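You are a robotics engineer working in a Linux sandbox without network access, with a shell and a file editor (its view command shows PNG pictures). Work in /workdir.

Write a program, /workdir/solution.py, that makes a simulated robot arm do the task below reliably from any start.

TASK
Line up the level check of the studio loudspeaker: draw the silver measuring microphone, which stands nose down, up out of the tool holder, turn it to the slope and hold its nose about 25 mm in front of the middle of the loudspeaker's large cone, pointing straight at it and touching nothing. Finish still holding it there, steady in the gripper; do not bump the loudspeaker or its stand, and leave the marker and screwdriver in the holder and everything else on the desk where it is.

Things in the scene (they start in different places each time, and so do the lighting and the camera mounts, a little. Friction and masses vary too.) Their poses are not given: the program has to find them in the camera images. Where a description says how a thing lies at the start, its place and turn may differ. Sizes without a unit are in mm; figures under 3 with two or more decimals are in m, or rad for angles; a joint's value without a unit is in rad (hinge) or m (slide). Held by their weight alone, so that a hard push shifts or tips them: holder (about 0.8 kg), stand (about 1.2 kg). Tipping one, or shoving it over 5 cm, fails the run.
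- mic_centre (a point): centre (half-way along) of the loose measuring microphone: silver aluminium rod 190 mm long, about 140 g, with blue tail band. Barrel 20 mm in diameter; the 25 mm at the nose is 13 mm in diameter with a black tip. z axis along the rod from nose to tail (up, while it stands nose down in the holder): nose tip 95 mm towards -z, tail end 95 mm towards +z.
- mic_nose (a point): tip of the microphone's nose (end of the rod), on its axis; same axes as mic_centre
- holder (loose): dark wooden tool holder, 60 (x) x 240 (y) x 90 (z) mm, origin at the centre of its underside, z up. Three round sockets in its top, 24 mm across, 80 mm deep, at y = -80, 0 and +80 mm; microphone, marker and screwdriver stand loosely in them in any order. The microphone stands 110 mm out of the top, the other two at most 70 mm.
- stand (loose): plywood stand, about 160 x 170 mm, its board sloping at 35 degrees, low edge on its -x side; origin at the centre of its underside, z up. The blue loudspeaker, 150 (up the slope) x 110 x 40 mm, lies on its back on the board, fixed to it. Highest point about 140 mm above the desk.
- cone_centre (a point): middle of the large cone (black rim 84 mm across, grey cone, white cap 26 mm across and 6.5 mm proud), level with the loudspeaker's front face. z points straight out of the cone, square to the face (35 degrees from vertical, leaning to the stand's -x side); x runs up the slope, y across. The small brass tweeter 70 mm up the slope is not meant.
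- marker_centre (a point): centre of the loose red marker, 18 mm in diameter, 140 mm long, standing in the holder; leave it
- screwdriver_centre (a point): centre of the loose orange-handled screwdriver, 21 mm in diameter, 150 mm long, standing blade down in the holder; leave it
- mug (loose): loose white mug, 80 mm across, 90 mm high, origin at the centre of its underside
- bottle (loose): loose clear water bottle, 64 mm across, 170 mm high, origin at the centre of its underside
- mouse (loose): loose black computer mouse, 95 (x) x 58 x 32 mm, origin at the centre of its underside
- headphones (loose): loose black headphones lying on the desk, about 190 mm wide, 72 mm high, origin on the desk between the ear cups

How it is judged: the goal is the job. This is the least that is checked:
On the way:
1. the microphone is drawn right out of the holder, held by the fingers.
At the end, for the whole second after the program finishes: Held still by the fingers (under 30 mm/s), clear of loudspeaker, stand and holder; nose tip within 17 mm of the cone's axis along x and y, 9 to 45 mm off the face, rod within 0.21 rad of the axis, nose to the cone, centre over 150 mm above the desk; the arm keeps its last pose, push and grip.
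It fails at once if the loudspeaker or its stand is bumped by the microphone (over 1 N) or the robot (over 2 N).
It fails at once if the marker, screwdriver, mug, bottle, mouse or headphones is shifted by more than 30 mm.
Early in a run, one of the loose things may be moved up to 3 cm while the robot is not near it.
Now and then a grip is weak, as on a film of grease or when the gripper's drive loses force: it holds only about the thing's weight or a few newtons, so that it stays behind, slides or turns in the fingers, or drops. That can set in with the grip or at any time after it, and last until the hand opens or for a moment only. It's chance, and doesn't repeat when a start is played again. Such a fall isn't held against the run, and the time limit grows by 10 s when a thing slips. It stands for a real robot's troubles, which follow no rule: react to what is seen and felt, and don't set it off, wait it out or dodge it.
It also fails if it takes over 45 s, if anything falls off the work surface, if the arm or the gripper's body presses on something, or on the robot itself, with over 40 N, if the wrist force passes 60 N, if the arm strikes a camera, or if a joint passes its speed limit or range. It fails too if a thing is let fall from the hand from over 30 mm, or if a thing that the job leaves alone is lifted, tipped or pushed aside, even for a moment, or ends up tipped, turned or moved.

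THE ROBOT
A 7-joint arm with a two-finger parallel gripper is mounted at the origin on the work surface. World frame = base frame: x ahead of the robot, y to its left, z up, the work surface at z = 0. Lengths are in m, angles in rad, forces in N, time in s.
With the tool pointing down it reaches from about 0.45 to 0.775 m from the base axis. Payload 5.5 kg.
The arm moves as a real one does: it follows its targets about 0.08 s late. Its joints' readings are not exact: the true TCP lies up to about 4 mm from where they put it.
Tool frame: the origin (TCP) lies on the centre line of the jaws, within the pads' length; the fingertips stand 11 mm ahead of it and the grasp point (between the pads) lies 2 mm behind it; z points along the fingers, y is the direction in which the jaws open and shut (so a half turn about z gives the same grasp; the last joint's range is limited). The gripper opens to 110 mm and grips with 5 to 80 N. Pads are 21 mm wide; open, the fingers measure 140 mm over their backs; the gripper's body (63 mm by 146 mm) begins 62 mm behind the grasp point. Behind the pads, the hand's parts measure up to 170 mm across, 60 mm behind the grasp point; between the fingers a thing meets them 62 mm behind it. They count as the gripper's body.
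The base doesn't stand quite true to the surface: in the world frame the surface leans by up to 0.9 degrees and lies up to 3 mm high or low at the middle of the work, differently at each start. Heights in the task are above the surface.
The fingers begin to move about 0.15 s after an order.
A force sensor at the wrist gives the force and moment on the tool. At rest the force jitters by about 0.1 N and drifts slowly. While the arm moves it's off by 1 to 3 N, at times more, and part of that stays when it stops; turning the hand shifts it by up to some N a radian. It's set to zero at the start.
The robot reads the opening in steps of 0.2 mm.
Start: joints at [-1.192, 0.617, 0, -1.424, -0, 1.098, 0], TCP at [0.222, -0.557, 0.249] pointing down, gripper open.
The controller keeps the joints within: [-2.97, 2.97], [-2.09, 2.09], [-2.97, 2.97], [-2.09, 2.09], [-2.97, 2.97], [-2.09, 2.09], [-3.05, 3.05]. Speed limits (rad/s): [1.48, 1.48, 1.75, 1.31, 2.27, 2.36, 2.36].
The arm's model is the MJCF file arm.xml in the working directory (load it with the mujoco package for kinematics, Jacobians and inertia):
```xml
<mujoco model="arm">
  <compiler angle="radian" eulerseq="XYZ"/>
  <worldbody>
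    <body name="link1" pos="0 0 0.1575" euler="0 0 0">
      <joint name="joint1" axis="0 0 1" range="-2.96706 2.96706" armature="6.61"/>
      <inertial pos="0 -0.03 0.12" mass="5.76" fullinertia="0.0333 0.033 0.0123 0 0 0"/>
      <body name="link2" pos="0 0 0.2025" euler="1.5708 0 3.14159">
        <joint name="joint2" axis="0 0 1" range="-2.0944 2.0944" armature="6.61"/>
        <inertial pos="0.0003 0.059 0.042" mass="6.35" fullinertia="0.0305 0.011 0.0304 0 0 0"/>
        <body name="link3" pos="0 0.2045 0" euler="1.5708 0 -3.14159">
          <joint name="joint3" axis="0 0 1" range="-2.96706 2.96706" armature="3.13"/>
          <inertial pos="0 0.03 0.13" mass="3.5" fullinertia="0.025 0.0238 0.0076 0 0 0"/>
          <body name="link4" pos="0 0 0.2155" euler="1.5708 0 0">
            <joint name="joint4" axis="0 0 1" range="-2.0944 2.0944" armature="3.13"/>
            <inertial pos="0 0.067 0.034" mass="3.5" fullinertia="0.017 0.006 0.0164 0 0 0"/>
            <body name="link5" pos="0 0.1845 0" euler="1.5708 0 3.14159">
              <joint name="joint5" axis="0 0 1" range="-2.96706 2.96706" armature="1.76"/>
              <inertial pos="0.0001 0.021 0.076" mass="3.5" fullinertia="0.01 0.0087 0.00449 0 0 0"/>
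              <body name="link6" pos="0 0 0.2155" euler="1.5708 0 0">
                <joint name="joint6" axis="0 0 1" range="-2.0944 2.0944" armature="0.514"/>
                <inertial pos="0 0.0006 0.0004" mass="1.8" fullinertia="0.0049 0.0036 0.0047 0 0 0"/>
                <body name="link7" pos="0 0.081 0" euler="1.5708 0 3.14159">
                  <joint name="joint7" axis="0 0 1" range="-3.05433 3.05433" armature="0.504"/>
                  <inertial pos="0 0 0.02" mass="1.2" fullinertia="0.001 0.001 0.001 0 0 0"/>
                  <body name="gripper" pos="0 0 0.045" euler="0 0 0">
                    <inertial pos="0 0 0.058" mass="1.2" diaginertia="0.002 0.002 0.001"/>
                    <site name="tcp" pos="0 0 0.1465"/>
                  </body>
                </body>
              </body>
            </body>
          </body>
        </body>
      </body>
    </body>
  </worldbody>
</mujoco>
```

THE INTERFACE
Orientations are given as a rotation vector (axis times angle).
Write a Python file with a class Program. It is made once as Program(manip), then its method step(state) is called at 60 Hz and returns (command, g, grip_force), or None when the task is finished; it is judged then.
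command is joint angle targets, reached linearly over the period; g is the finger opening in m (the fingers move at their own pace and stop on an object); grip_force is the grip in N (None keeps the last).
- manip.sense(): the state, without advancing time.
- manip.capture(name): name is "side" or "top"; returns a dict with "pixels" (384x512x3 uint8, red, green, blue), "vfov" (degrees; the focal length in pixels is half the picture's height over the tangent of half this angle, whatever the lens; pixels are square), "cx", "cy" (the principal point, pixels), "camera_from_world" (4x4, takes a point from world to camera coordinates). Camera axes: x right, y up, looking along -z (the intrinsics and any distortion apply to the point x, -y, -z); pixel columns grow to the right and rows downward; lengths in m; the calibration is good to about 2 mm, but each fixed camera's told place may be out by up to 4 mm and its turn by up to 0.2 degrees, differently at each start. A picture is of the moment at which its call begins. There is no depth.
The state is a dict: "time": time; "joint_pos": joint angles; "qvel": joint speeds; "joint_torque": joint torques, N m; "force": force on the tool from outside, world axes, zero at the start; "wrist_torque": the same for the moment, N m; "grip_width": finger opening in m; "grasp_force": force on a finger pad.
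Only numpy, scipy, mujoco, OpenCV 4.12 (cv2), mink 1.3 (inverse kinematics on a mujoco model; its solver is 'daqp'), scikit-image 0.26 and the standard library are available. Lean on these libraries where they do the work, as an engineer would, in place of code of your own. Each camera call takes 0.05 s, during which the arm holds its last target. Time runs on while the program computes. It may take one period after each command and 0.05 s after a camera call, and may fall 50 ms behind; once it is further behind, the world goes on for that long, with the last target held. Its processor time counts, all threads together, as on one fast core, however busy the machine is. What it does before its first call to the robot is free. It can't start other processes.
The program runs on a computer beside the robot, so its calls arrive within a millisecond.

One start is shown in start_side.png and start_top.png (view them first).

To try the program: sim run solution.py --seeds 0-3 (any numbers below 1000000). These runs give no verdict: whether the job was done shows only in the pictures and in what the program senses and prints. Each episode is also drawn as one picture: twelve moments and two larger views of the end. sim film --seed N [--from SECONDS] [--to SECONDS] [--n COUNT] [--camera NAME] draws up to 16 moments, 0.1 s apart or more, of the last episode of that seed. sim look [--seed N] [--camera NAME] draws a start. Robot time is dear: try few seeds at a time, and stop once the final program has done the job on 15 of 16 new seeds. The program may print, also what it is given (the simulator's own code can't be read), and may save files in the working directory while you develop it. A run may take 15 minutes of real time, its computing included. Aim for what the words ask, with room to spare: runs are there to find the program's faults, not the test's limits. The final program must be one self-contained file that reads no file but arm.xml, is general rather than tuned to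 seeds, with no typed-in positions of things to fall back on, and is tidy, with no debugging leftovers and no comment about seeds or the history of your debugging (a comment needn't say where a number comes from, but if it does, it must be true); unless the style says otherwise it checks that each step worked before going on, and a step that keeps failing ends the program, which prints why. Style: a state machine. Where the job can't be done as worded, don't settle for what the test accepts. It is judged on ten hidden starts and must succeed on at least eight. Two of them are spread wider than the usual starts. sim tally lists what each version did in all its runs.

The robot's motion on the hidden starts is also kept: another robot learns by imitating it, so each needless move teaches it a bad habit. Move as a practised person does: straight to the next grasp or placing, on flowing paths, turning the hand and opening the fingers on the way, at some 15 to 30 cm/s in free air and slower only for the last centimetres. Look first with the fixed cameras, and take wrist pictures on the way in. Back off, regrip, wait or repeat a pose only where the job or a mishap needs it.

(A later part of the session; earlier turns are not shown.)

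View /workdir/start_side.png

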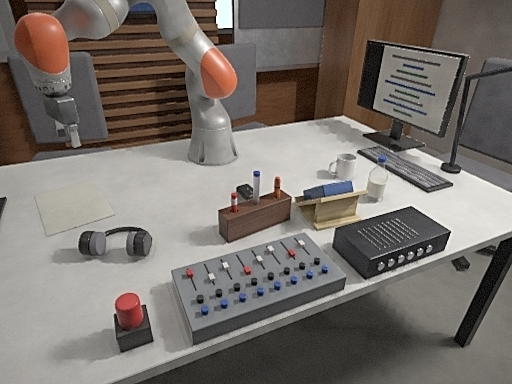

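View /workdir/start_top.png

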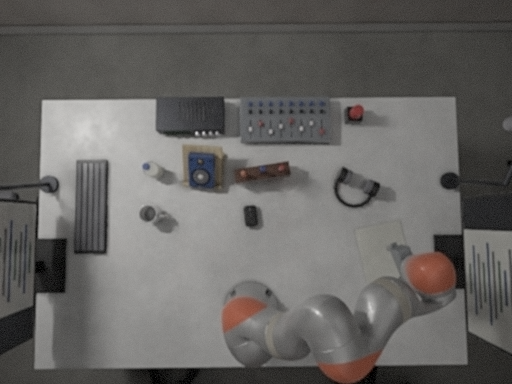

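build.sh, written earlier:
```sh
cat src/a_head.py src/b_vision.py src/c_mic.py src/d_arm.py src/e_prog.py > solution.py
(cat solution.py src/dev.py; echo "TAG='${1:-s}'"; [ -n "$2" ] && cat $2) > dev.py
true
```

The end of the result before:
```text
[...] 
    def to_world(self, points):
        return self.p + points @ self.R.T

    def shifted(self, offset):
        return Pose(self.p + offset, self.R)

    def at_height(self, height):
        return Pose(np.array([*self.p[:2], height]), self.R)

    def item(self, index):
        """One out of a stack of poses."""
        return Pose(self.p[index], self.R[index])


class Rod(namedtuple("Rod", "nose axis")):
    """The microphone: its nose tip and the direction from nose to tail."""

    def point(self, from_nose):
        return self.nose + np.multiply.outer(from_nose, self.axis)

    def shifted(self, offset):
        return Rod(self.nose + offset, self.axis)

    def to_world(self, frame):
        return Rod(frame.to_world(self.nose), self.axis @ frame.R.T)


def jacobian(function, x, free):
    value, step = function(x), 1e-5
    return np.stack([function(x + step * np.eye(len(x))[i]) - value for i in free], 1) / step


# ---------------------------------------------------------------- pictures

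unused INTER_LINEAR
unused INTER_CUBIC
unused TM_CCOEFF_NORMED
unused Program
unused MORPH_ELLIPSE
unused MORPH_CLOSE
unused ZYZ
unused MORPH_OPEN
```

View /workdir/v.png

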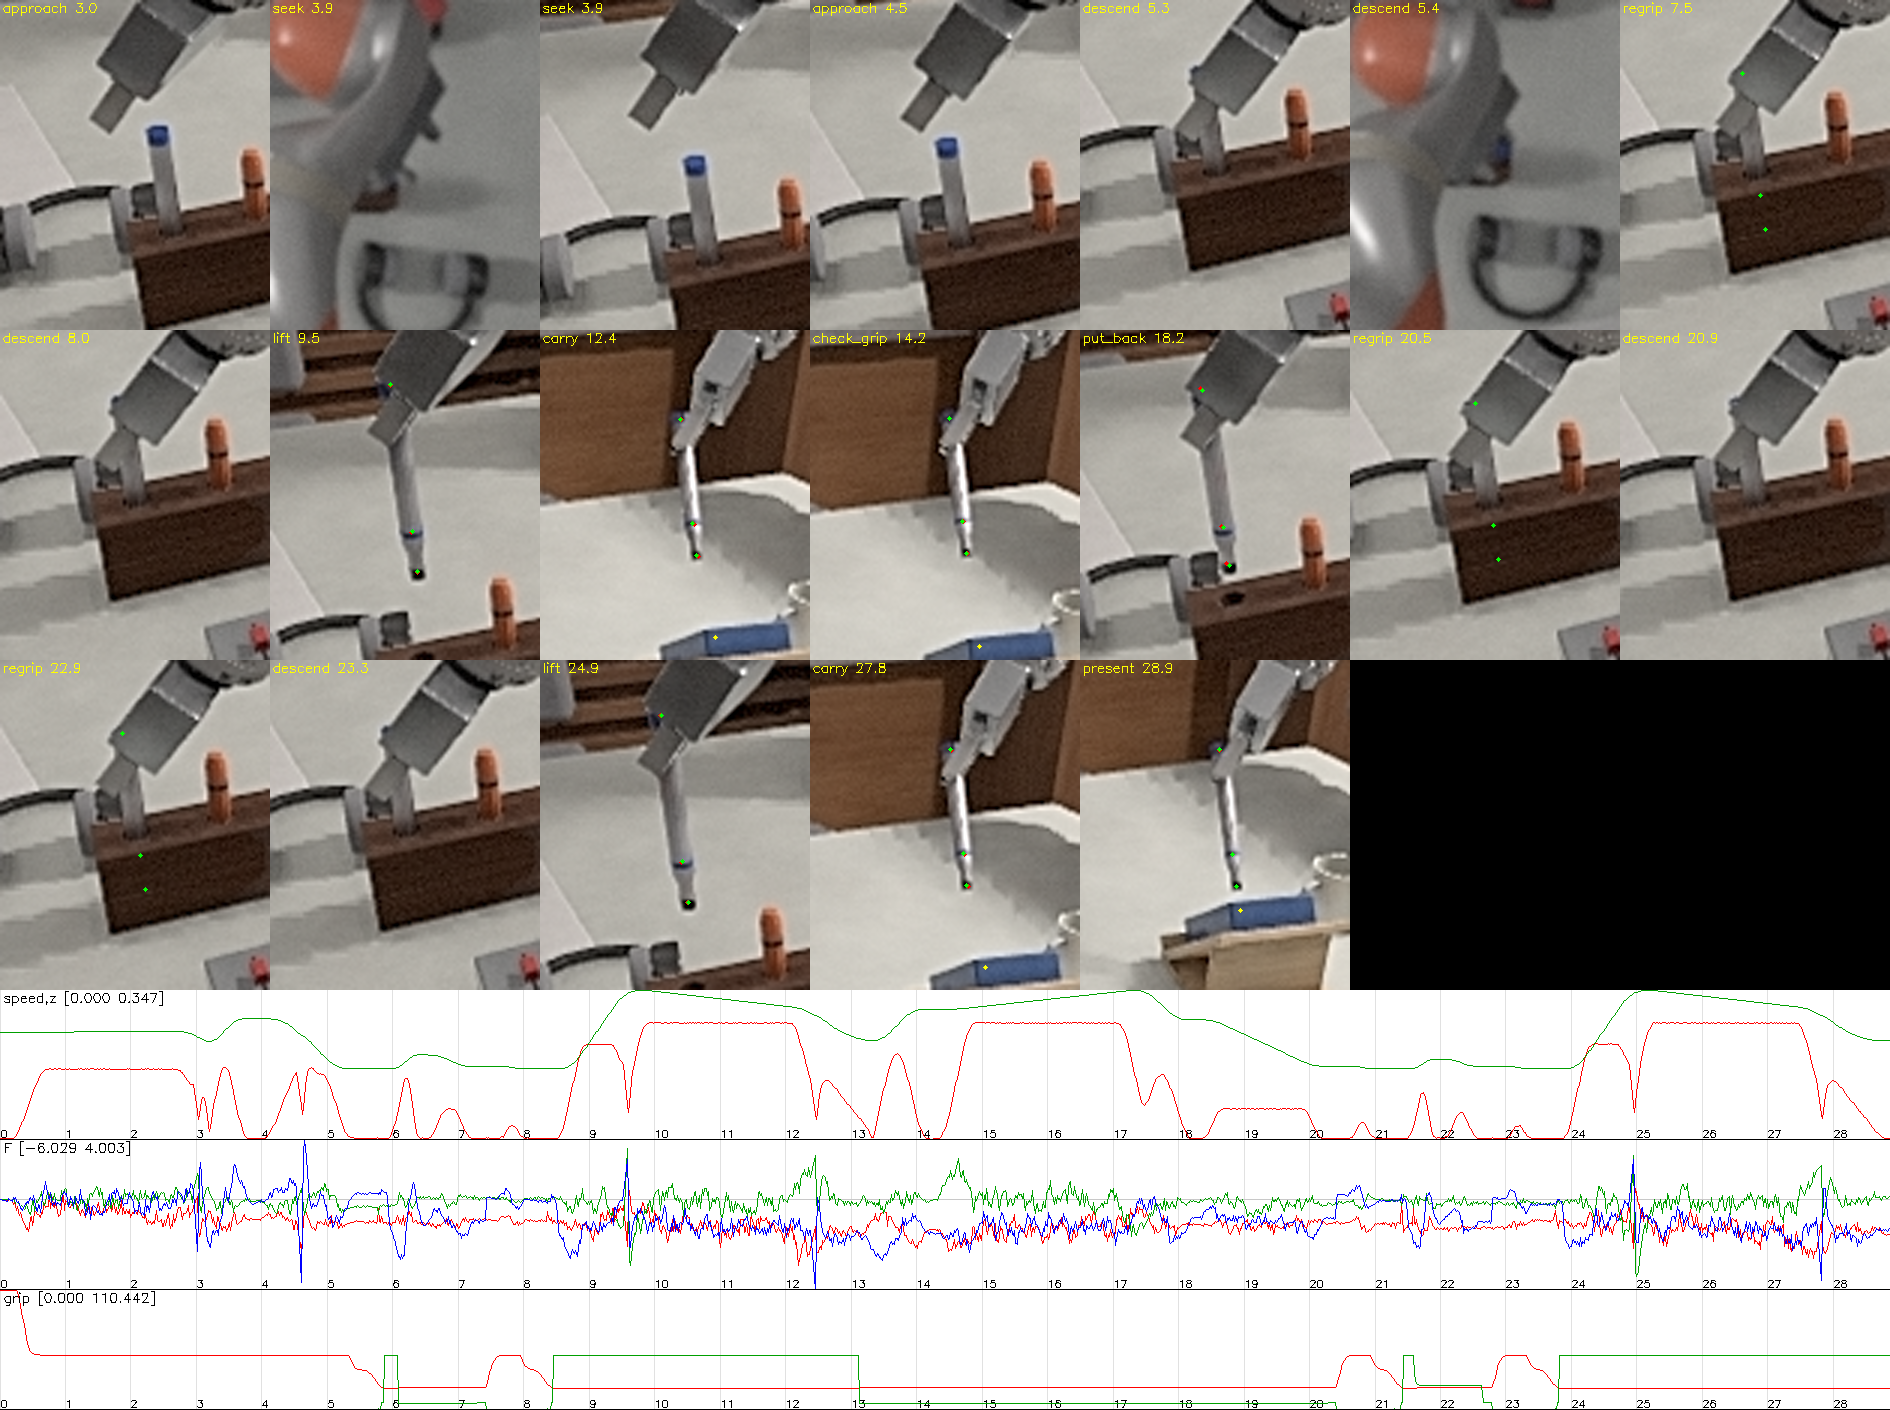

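```bash
cd /workdir; md5sum solution.py; sim run solution.py --seeds 100-107
```

```text
1229e27464e7d9147fcd2f39b94f9c86  solution.py
seed 100: ran (9.52 s)
  peaks (forces smoothed over 0.04 s; joint_speed as a share of its limit): {'wrist_N': 5.03, 'joint_speed': 0.68}
  printed:
    4.0 s: the stand has moved
    8.2 s: holding the nose 0.8 mm and 0.001 rad from the aim
seed 101: ran (8.75 s)
  peaks (forces smoothed over 0.04 s; joint_speed as a share of its limit): {'wrist_N': 5.21, 'joint_speed': 0.75}
  printed:
    3.2 s: the stand has moved
    7.4 s: holding the nose 0.6 mm and 0.001 rad from the aim
seed 102: ran (10.05 s)
  peaks (forces smoothed over 0.04 s; joint_speed as a share of its limit): {'wrist_N': 4.77, 'joint_speed': 0.47}
  printed:
    3.4 s: the stand has moved
    8.7 s: holding the nose 1.0 mm and 0.001 rad from the aim
seed 103: ran (9.8 s)
  peaks (forces smoothed over 0.04 s; joint_speed as a share of its limit): {'wrist_N': 4.35, 'joint_speed': 0.47}
  printed:
    2.0 s: the stand has moved
    8.4 s: holding the nose 1.1 mm and 0.001 rad from the aim
seed 104: ran (9.87 s)
  peaks (forces smoothed over 0.04 s; joint_speed as a share of its limit): {'wrist_N': 4.48, 'joint_speed': 0.49}
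  printed:
    3.3 s: the stand has moved
    8.5 s: holding the nose 0.4 mm and 0.001 rad from the aim
seed 105: ran (10.62 s)
  peaks (forces smoothed over 0.04 s; joint_speed as a share of its limit): {'wrist_N': 4.68, 'joint_speed': 0.67}
  printed:
    3.6 s: the stand has moved
    9.3 s: holding the nose 0.7 mm and 0.000 rad from the aim
seed 106: ran (9.23 s)
  peaks (forces smoothed over 0.04 s; joint_speed as a share of its limit): {'wrist_N': 5.08, 'joint_speed': 0.75}
  printed:
    3.1 s: the stand has moved
    7.9 s: holding the nose 0.8 mm and 0.002 rad from the aim
seed 107: ran (9.82 s)
  peaks (forces smoothed over 0.04 s; joint_speed as a share of its limit): {'wrist_N': 4.73, 'joint_speed': 0.51}
  printed:
    3.9 s: the stand has moved
    8.5 s: holding the nose 0.3 mm and 0.001 rad from the aim
seed 100 drawn, picture: /workdir/pics/film_54_100.png
seed 101 drawn, picture: /workdir/pics/film_54_101.png
seed 102 drawn, picture: /workdir/pics/film_54_102.png
seed 103 drawn, picture: /workdir/pics/film_54_103.png
seed 104 drawn, picture: /workdir/pics/film_54_104.png
seed 105 drawn, picture: /workdir/pics/film_54_105.png
seed 106 drawn, picture: /workdir/pics/film_54_106.png
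seed 107 drawn, picture: /workdir/pics/film_54_107.png
8 run
```

```bash
cd /workdir; cat > mos.py <<'E'
import cv2,sys,numpy as np
t=[]
for f in sys.argv[1:]:
    im=cv2.imread(f);a=cv2.resize(im[825:975,160:440],None,fx=1.75,fy=1.75,interpolation=cv2.INTER_CUBIC);b=cv2.resize(im[800:1000,770:1100],(480,a.shape[0]*1),interpolation=cv2.INTER_CUBIC) if 0 else cv2.resize(im[800:990,770:1090],(440,a.shape[0]),interpolation=cv2.INTER_CUBIC)
    x=np.hstack([a,b]);cv2.putText(x,f[-7:-4],(3,15),0,.6,(0,255,255),2);t.append(x)
cv2.imwrite('v.png',np.vstack([np.hstack(t[i:i+2]) for i in range(0,len(t),2)]))
E
python mos.py pics/film_54_10*.png
```

View /workdir/v.png

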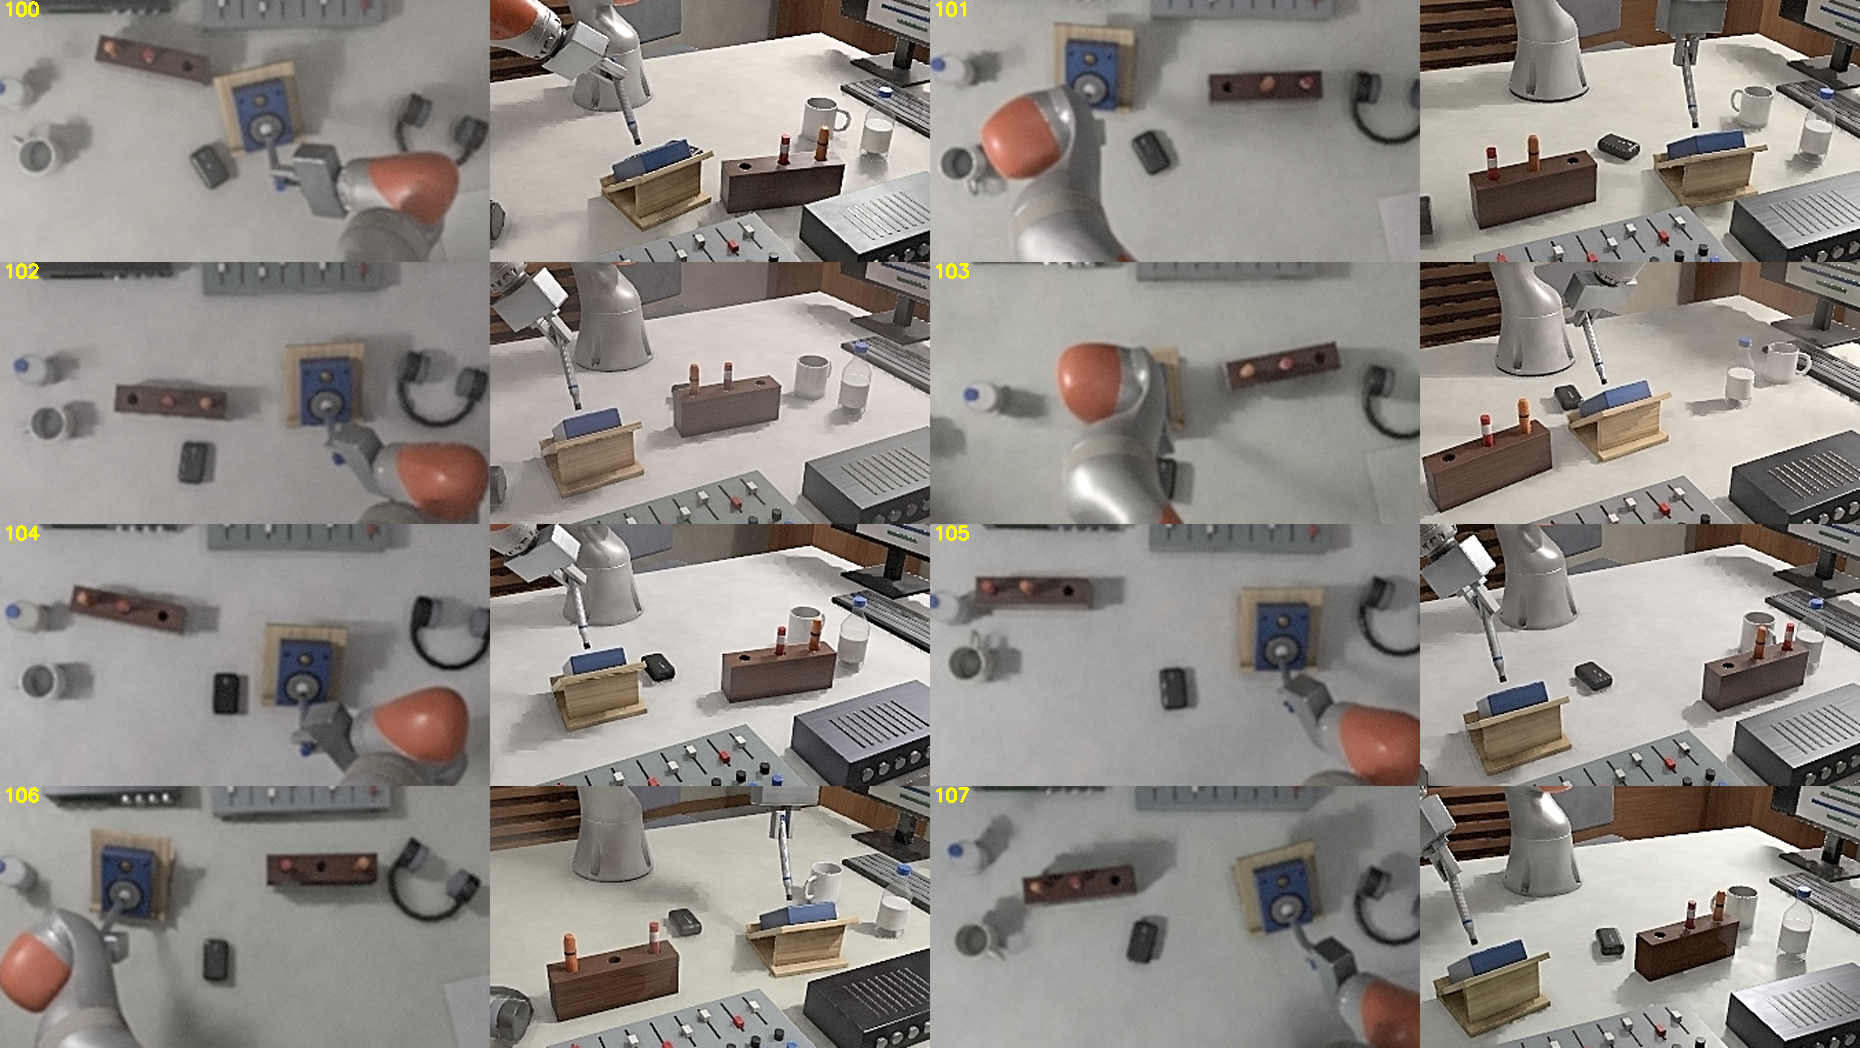

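```bash
cd /workdir; sim run solution.py --seeds 108-115 | grep -v drawn; python mos.py $(ls pics/film_*_10[89].png pics/film_*_11[0-5].png)
```

View /workdir/v.png

```text
seed 108: ran (9.73 s)
  peaks (forces smoothed over 0.04 s; joint_speed as a share of its limit): {'wrist_N': 4.7, 'joint_speed': 0.66}
  printed:
    3.0 s: the stand has moved
    8.4 s: holding the nose 0.9 mm and 0.001 rad from the aim
seed 109: ran (9.67 s)
  peaks (forces smoothed over 0.04 s; joint_speed as a share of its limit): {'wrist_N': 4.5, 'joint_speed': 0.66}
  printed:
    7.2 s: the stand has moved
    8.3 s: holding the nose 1.1 mm and 0.000 rad from the aim
seed 110: ran (9.07 s)
  peaks (forces smoothed over 0.04 s; joint_speed as a share of its limit): {'wrist_N': 5.05, 'joint_speed': 0.6}
  printed:
    6.3 s: the stand has moved
    7.7 s: holding the nose 0.9 mm and 0.002 rad from the aim
seed 111: ran (10.6 s)
  peaks (forces smoothed over 0.04 s; joint_speed as a share of its limit): {'wrist_N': 4.88, 'joint_speed': 0.57}
  printed:
    3.8 s: the stand has moved
    9.2 s: holding the nose 2.0 mm and 0.003 rad from the aim
seed 112: ran (9.62 s)
  peaks (forces smoothed over 0.04 s; joint_speed as a share of its limit): {'wrist_N': 4.45, 'joint_speed': 0.46}
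  printed:
    3.3 s: the stand has moved
    8.3 s: holding the nose 0.4 mm and 0.000 rad from the aim
seed 113: ran (10.03 s)
  peaks (forces smoothed over 0.04 s; joint_speed as a share of its limit): {'wrist_N': 5.45, 'joint_speed': 0.42}
  printed:
    3.5 s: the stand has moved
    8.7 s: holding the nose 0.8 mm and 0.001 rad from the aim
seed 114: ran (8.93 s)
  peaks (forces smoothed over 0.04 s; joint_speed as a share of its limit): {'wrist_N': 5.03, 'joint_speed': 0.46}
  printed:
    3.5 s: the stand has moved
    7.6 s: holding the nose 0.2 mm and 0.000 rad from the aim
seed 115: ran (14.67 s)
  peaks (forces smoothed over 0.04 s; joint_speed as a share of its limit): {'wrist_N': 4.93, 'joint_speed': 0.52}
  printed:
    4.6 s: the grip force has faded
    4.9 s: putting the microphone back to grip it afresh
    8.9 s: the stand has moved
    13.3 s: holding the nose 0.6 mm and 0.002 rad from the aim
8 run
```

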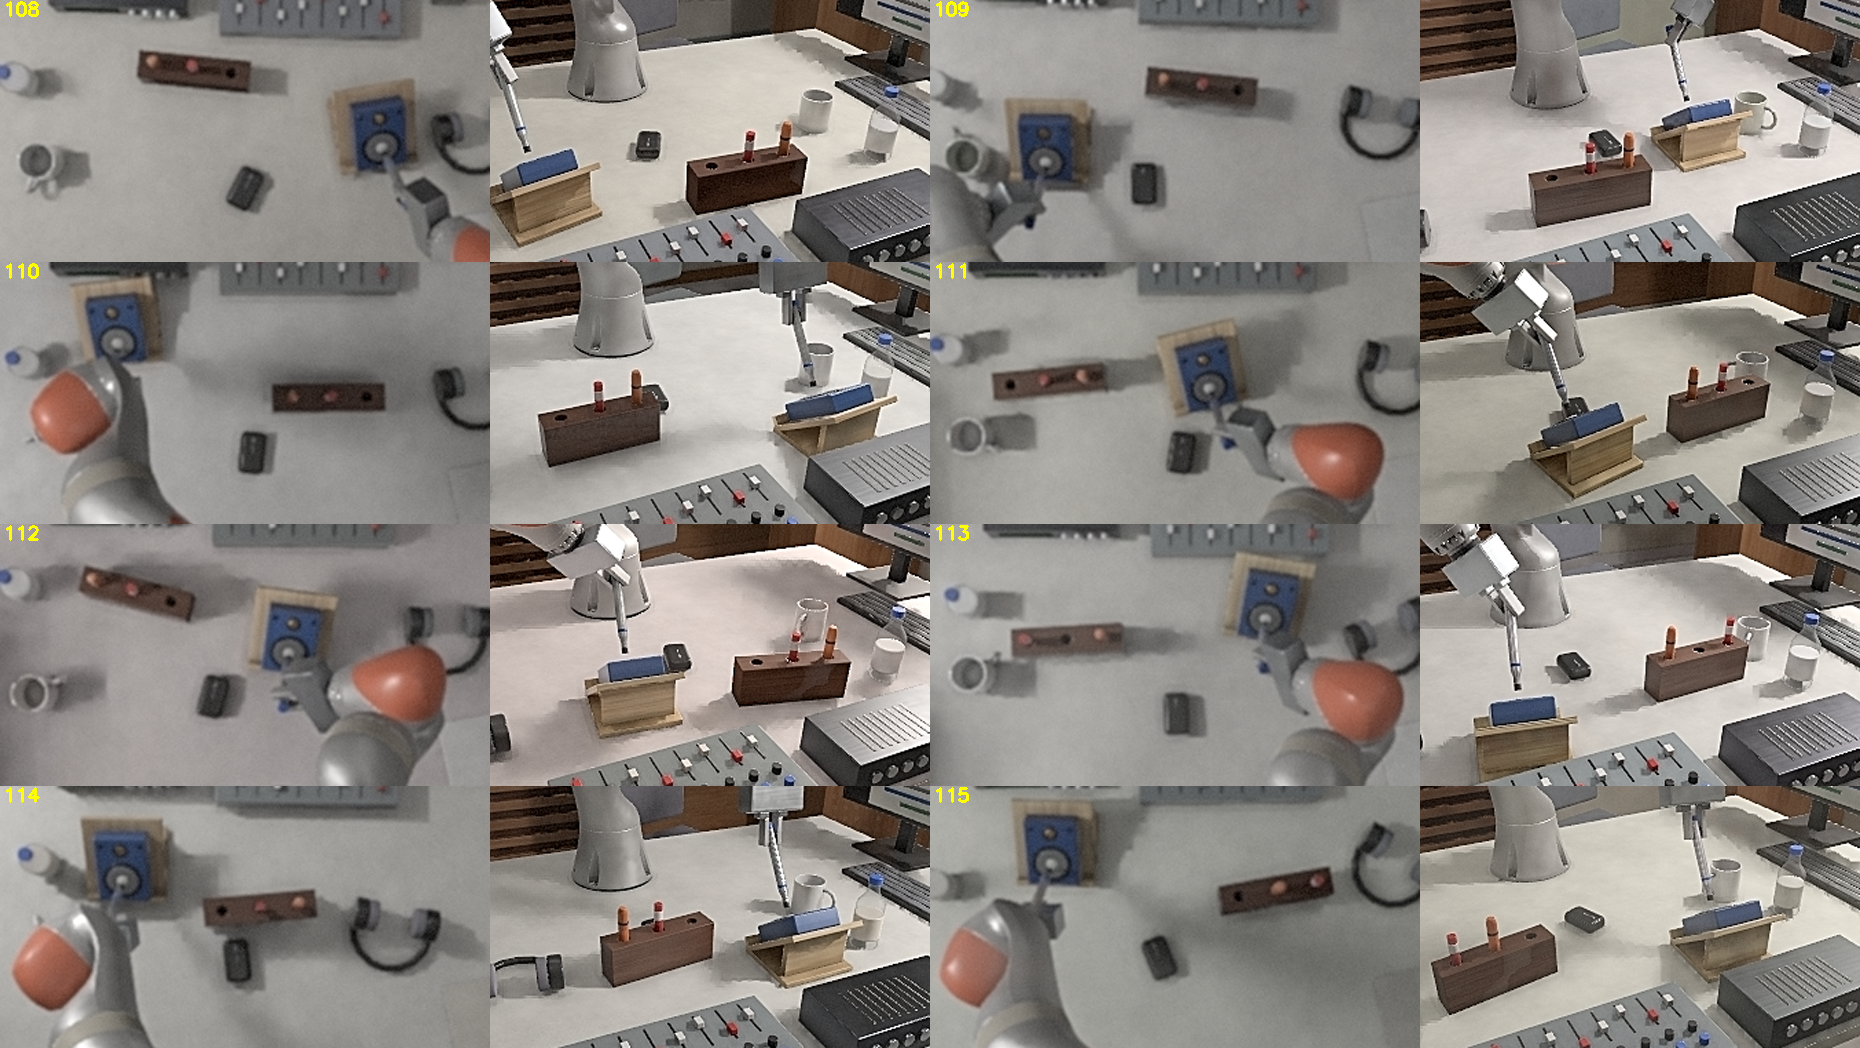

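```bash
cd /workdir; md5sum solution.py; grep -nE 'global |pickle|open\(|seed|misfit *=|print\(' solution.py; awk 'length>120' solution.py; sim tally solution.py | tail -8; mkdir -p scratch; mv t_*.py p1.py v*.p* w.txt grab.py proto.py dev.py show.py ends.py seeks.py mos.py plot.py build.sh src data scratch/; rm -rf __pycache__; ls
```

```text
1229e27464e7d9147fcd2f39b94f9c86  solution.py
549:        x, covariance, misfit = update(prior, self.x)
895:            print(f"Stopped at {state['time']:.1f} s: {reason}")
933:        print(f"{self.sensed['time']:.1f} s: {text}")
version 5, dev.py: 8 runs, on seeds 4,12-18; peak wrist force 5 N, highest fall 0 mm, largest shift of a thing to be left alone 1 mm
version 6, dev.py: 4 runs, on seeds 20-23; peak wrist force 11 N, highest fall 148 mm, largest shift of a thing to be left alone 8 mm
version 7, dev.py: 4 runs, on seeds 20,22,24-25; peak wrist force 5 N, highest fall 148 mm, largest shift of a thing to be left alone 8 mm
version 8, dev.py: 1 runs, on seeds 26; peak wrist force 5 N, highest fall 0 mm, largest shift of a thing to be left alone 1 mm
version 9, dev.py: 2 runs, on seeds 27-28; peak wrist force 5 N, highest fall 12 mm, largest shift of a thing to be left alone 0 mm
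version 10, dev.py: 3 runs, on seeds 20,24-25; peak wrist force 5 N, highest fall 148 mm, largest shift of a thing to be left alone 8 mm
version 11, dev.py: 2 runs, on seeds 30-31; peak wrist force 5 N, highest fall 2 mm, largest shift of a thing to be left alone 0 mm
version 12, solution.py as it stands: 16 runs, on seeds 100-115; peak wrist force 6 N, highest fall 0 mm, largest shift of a thing to be left alone 0 mm
arm.xml
pics
scratch
solution.py
start_side.png
start_top.png
```

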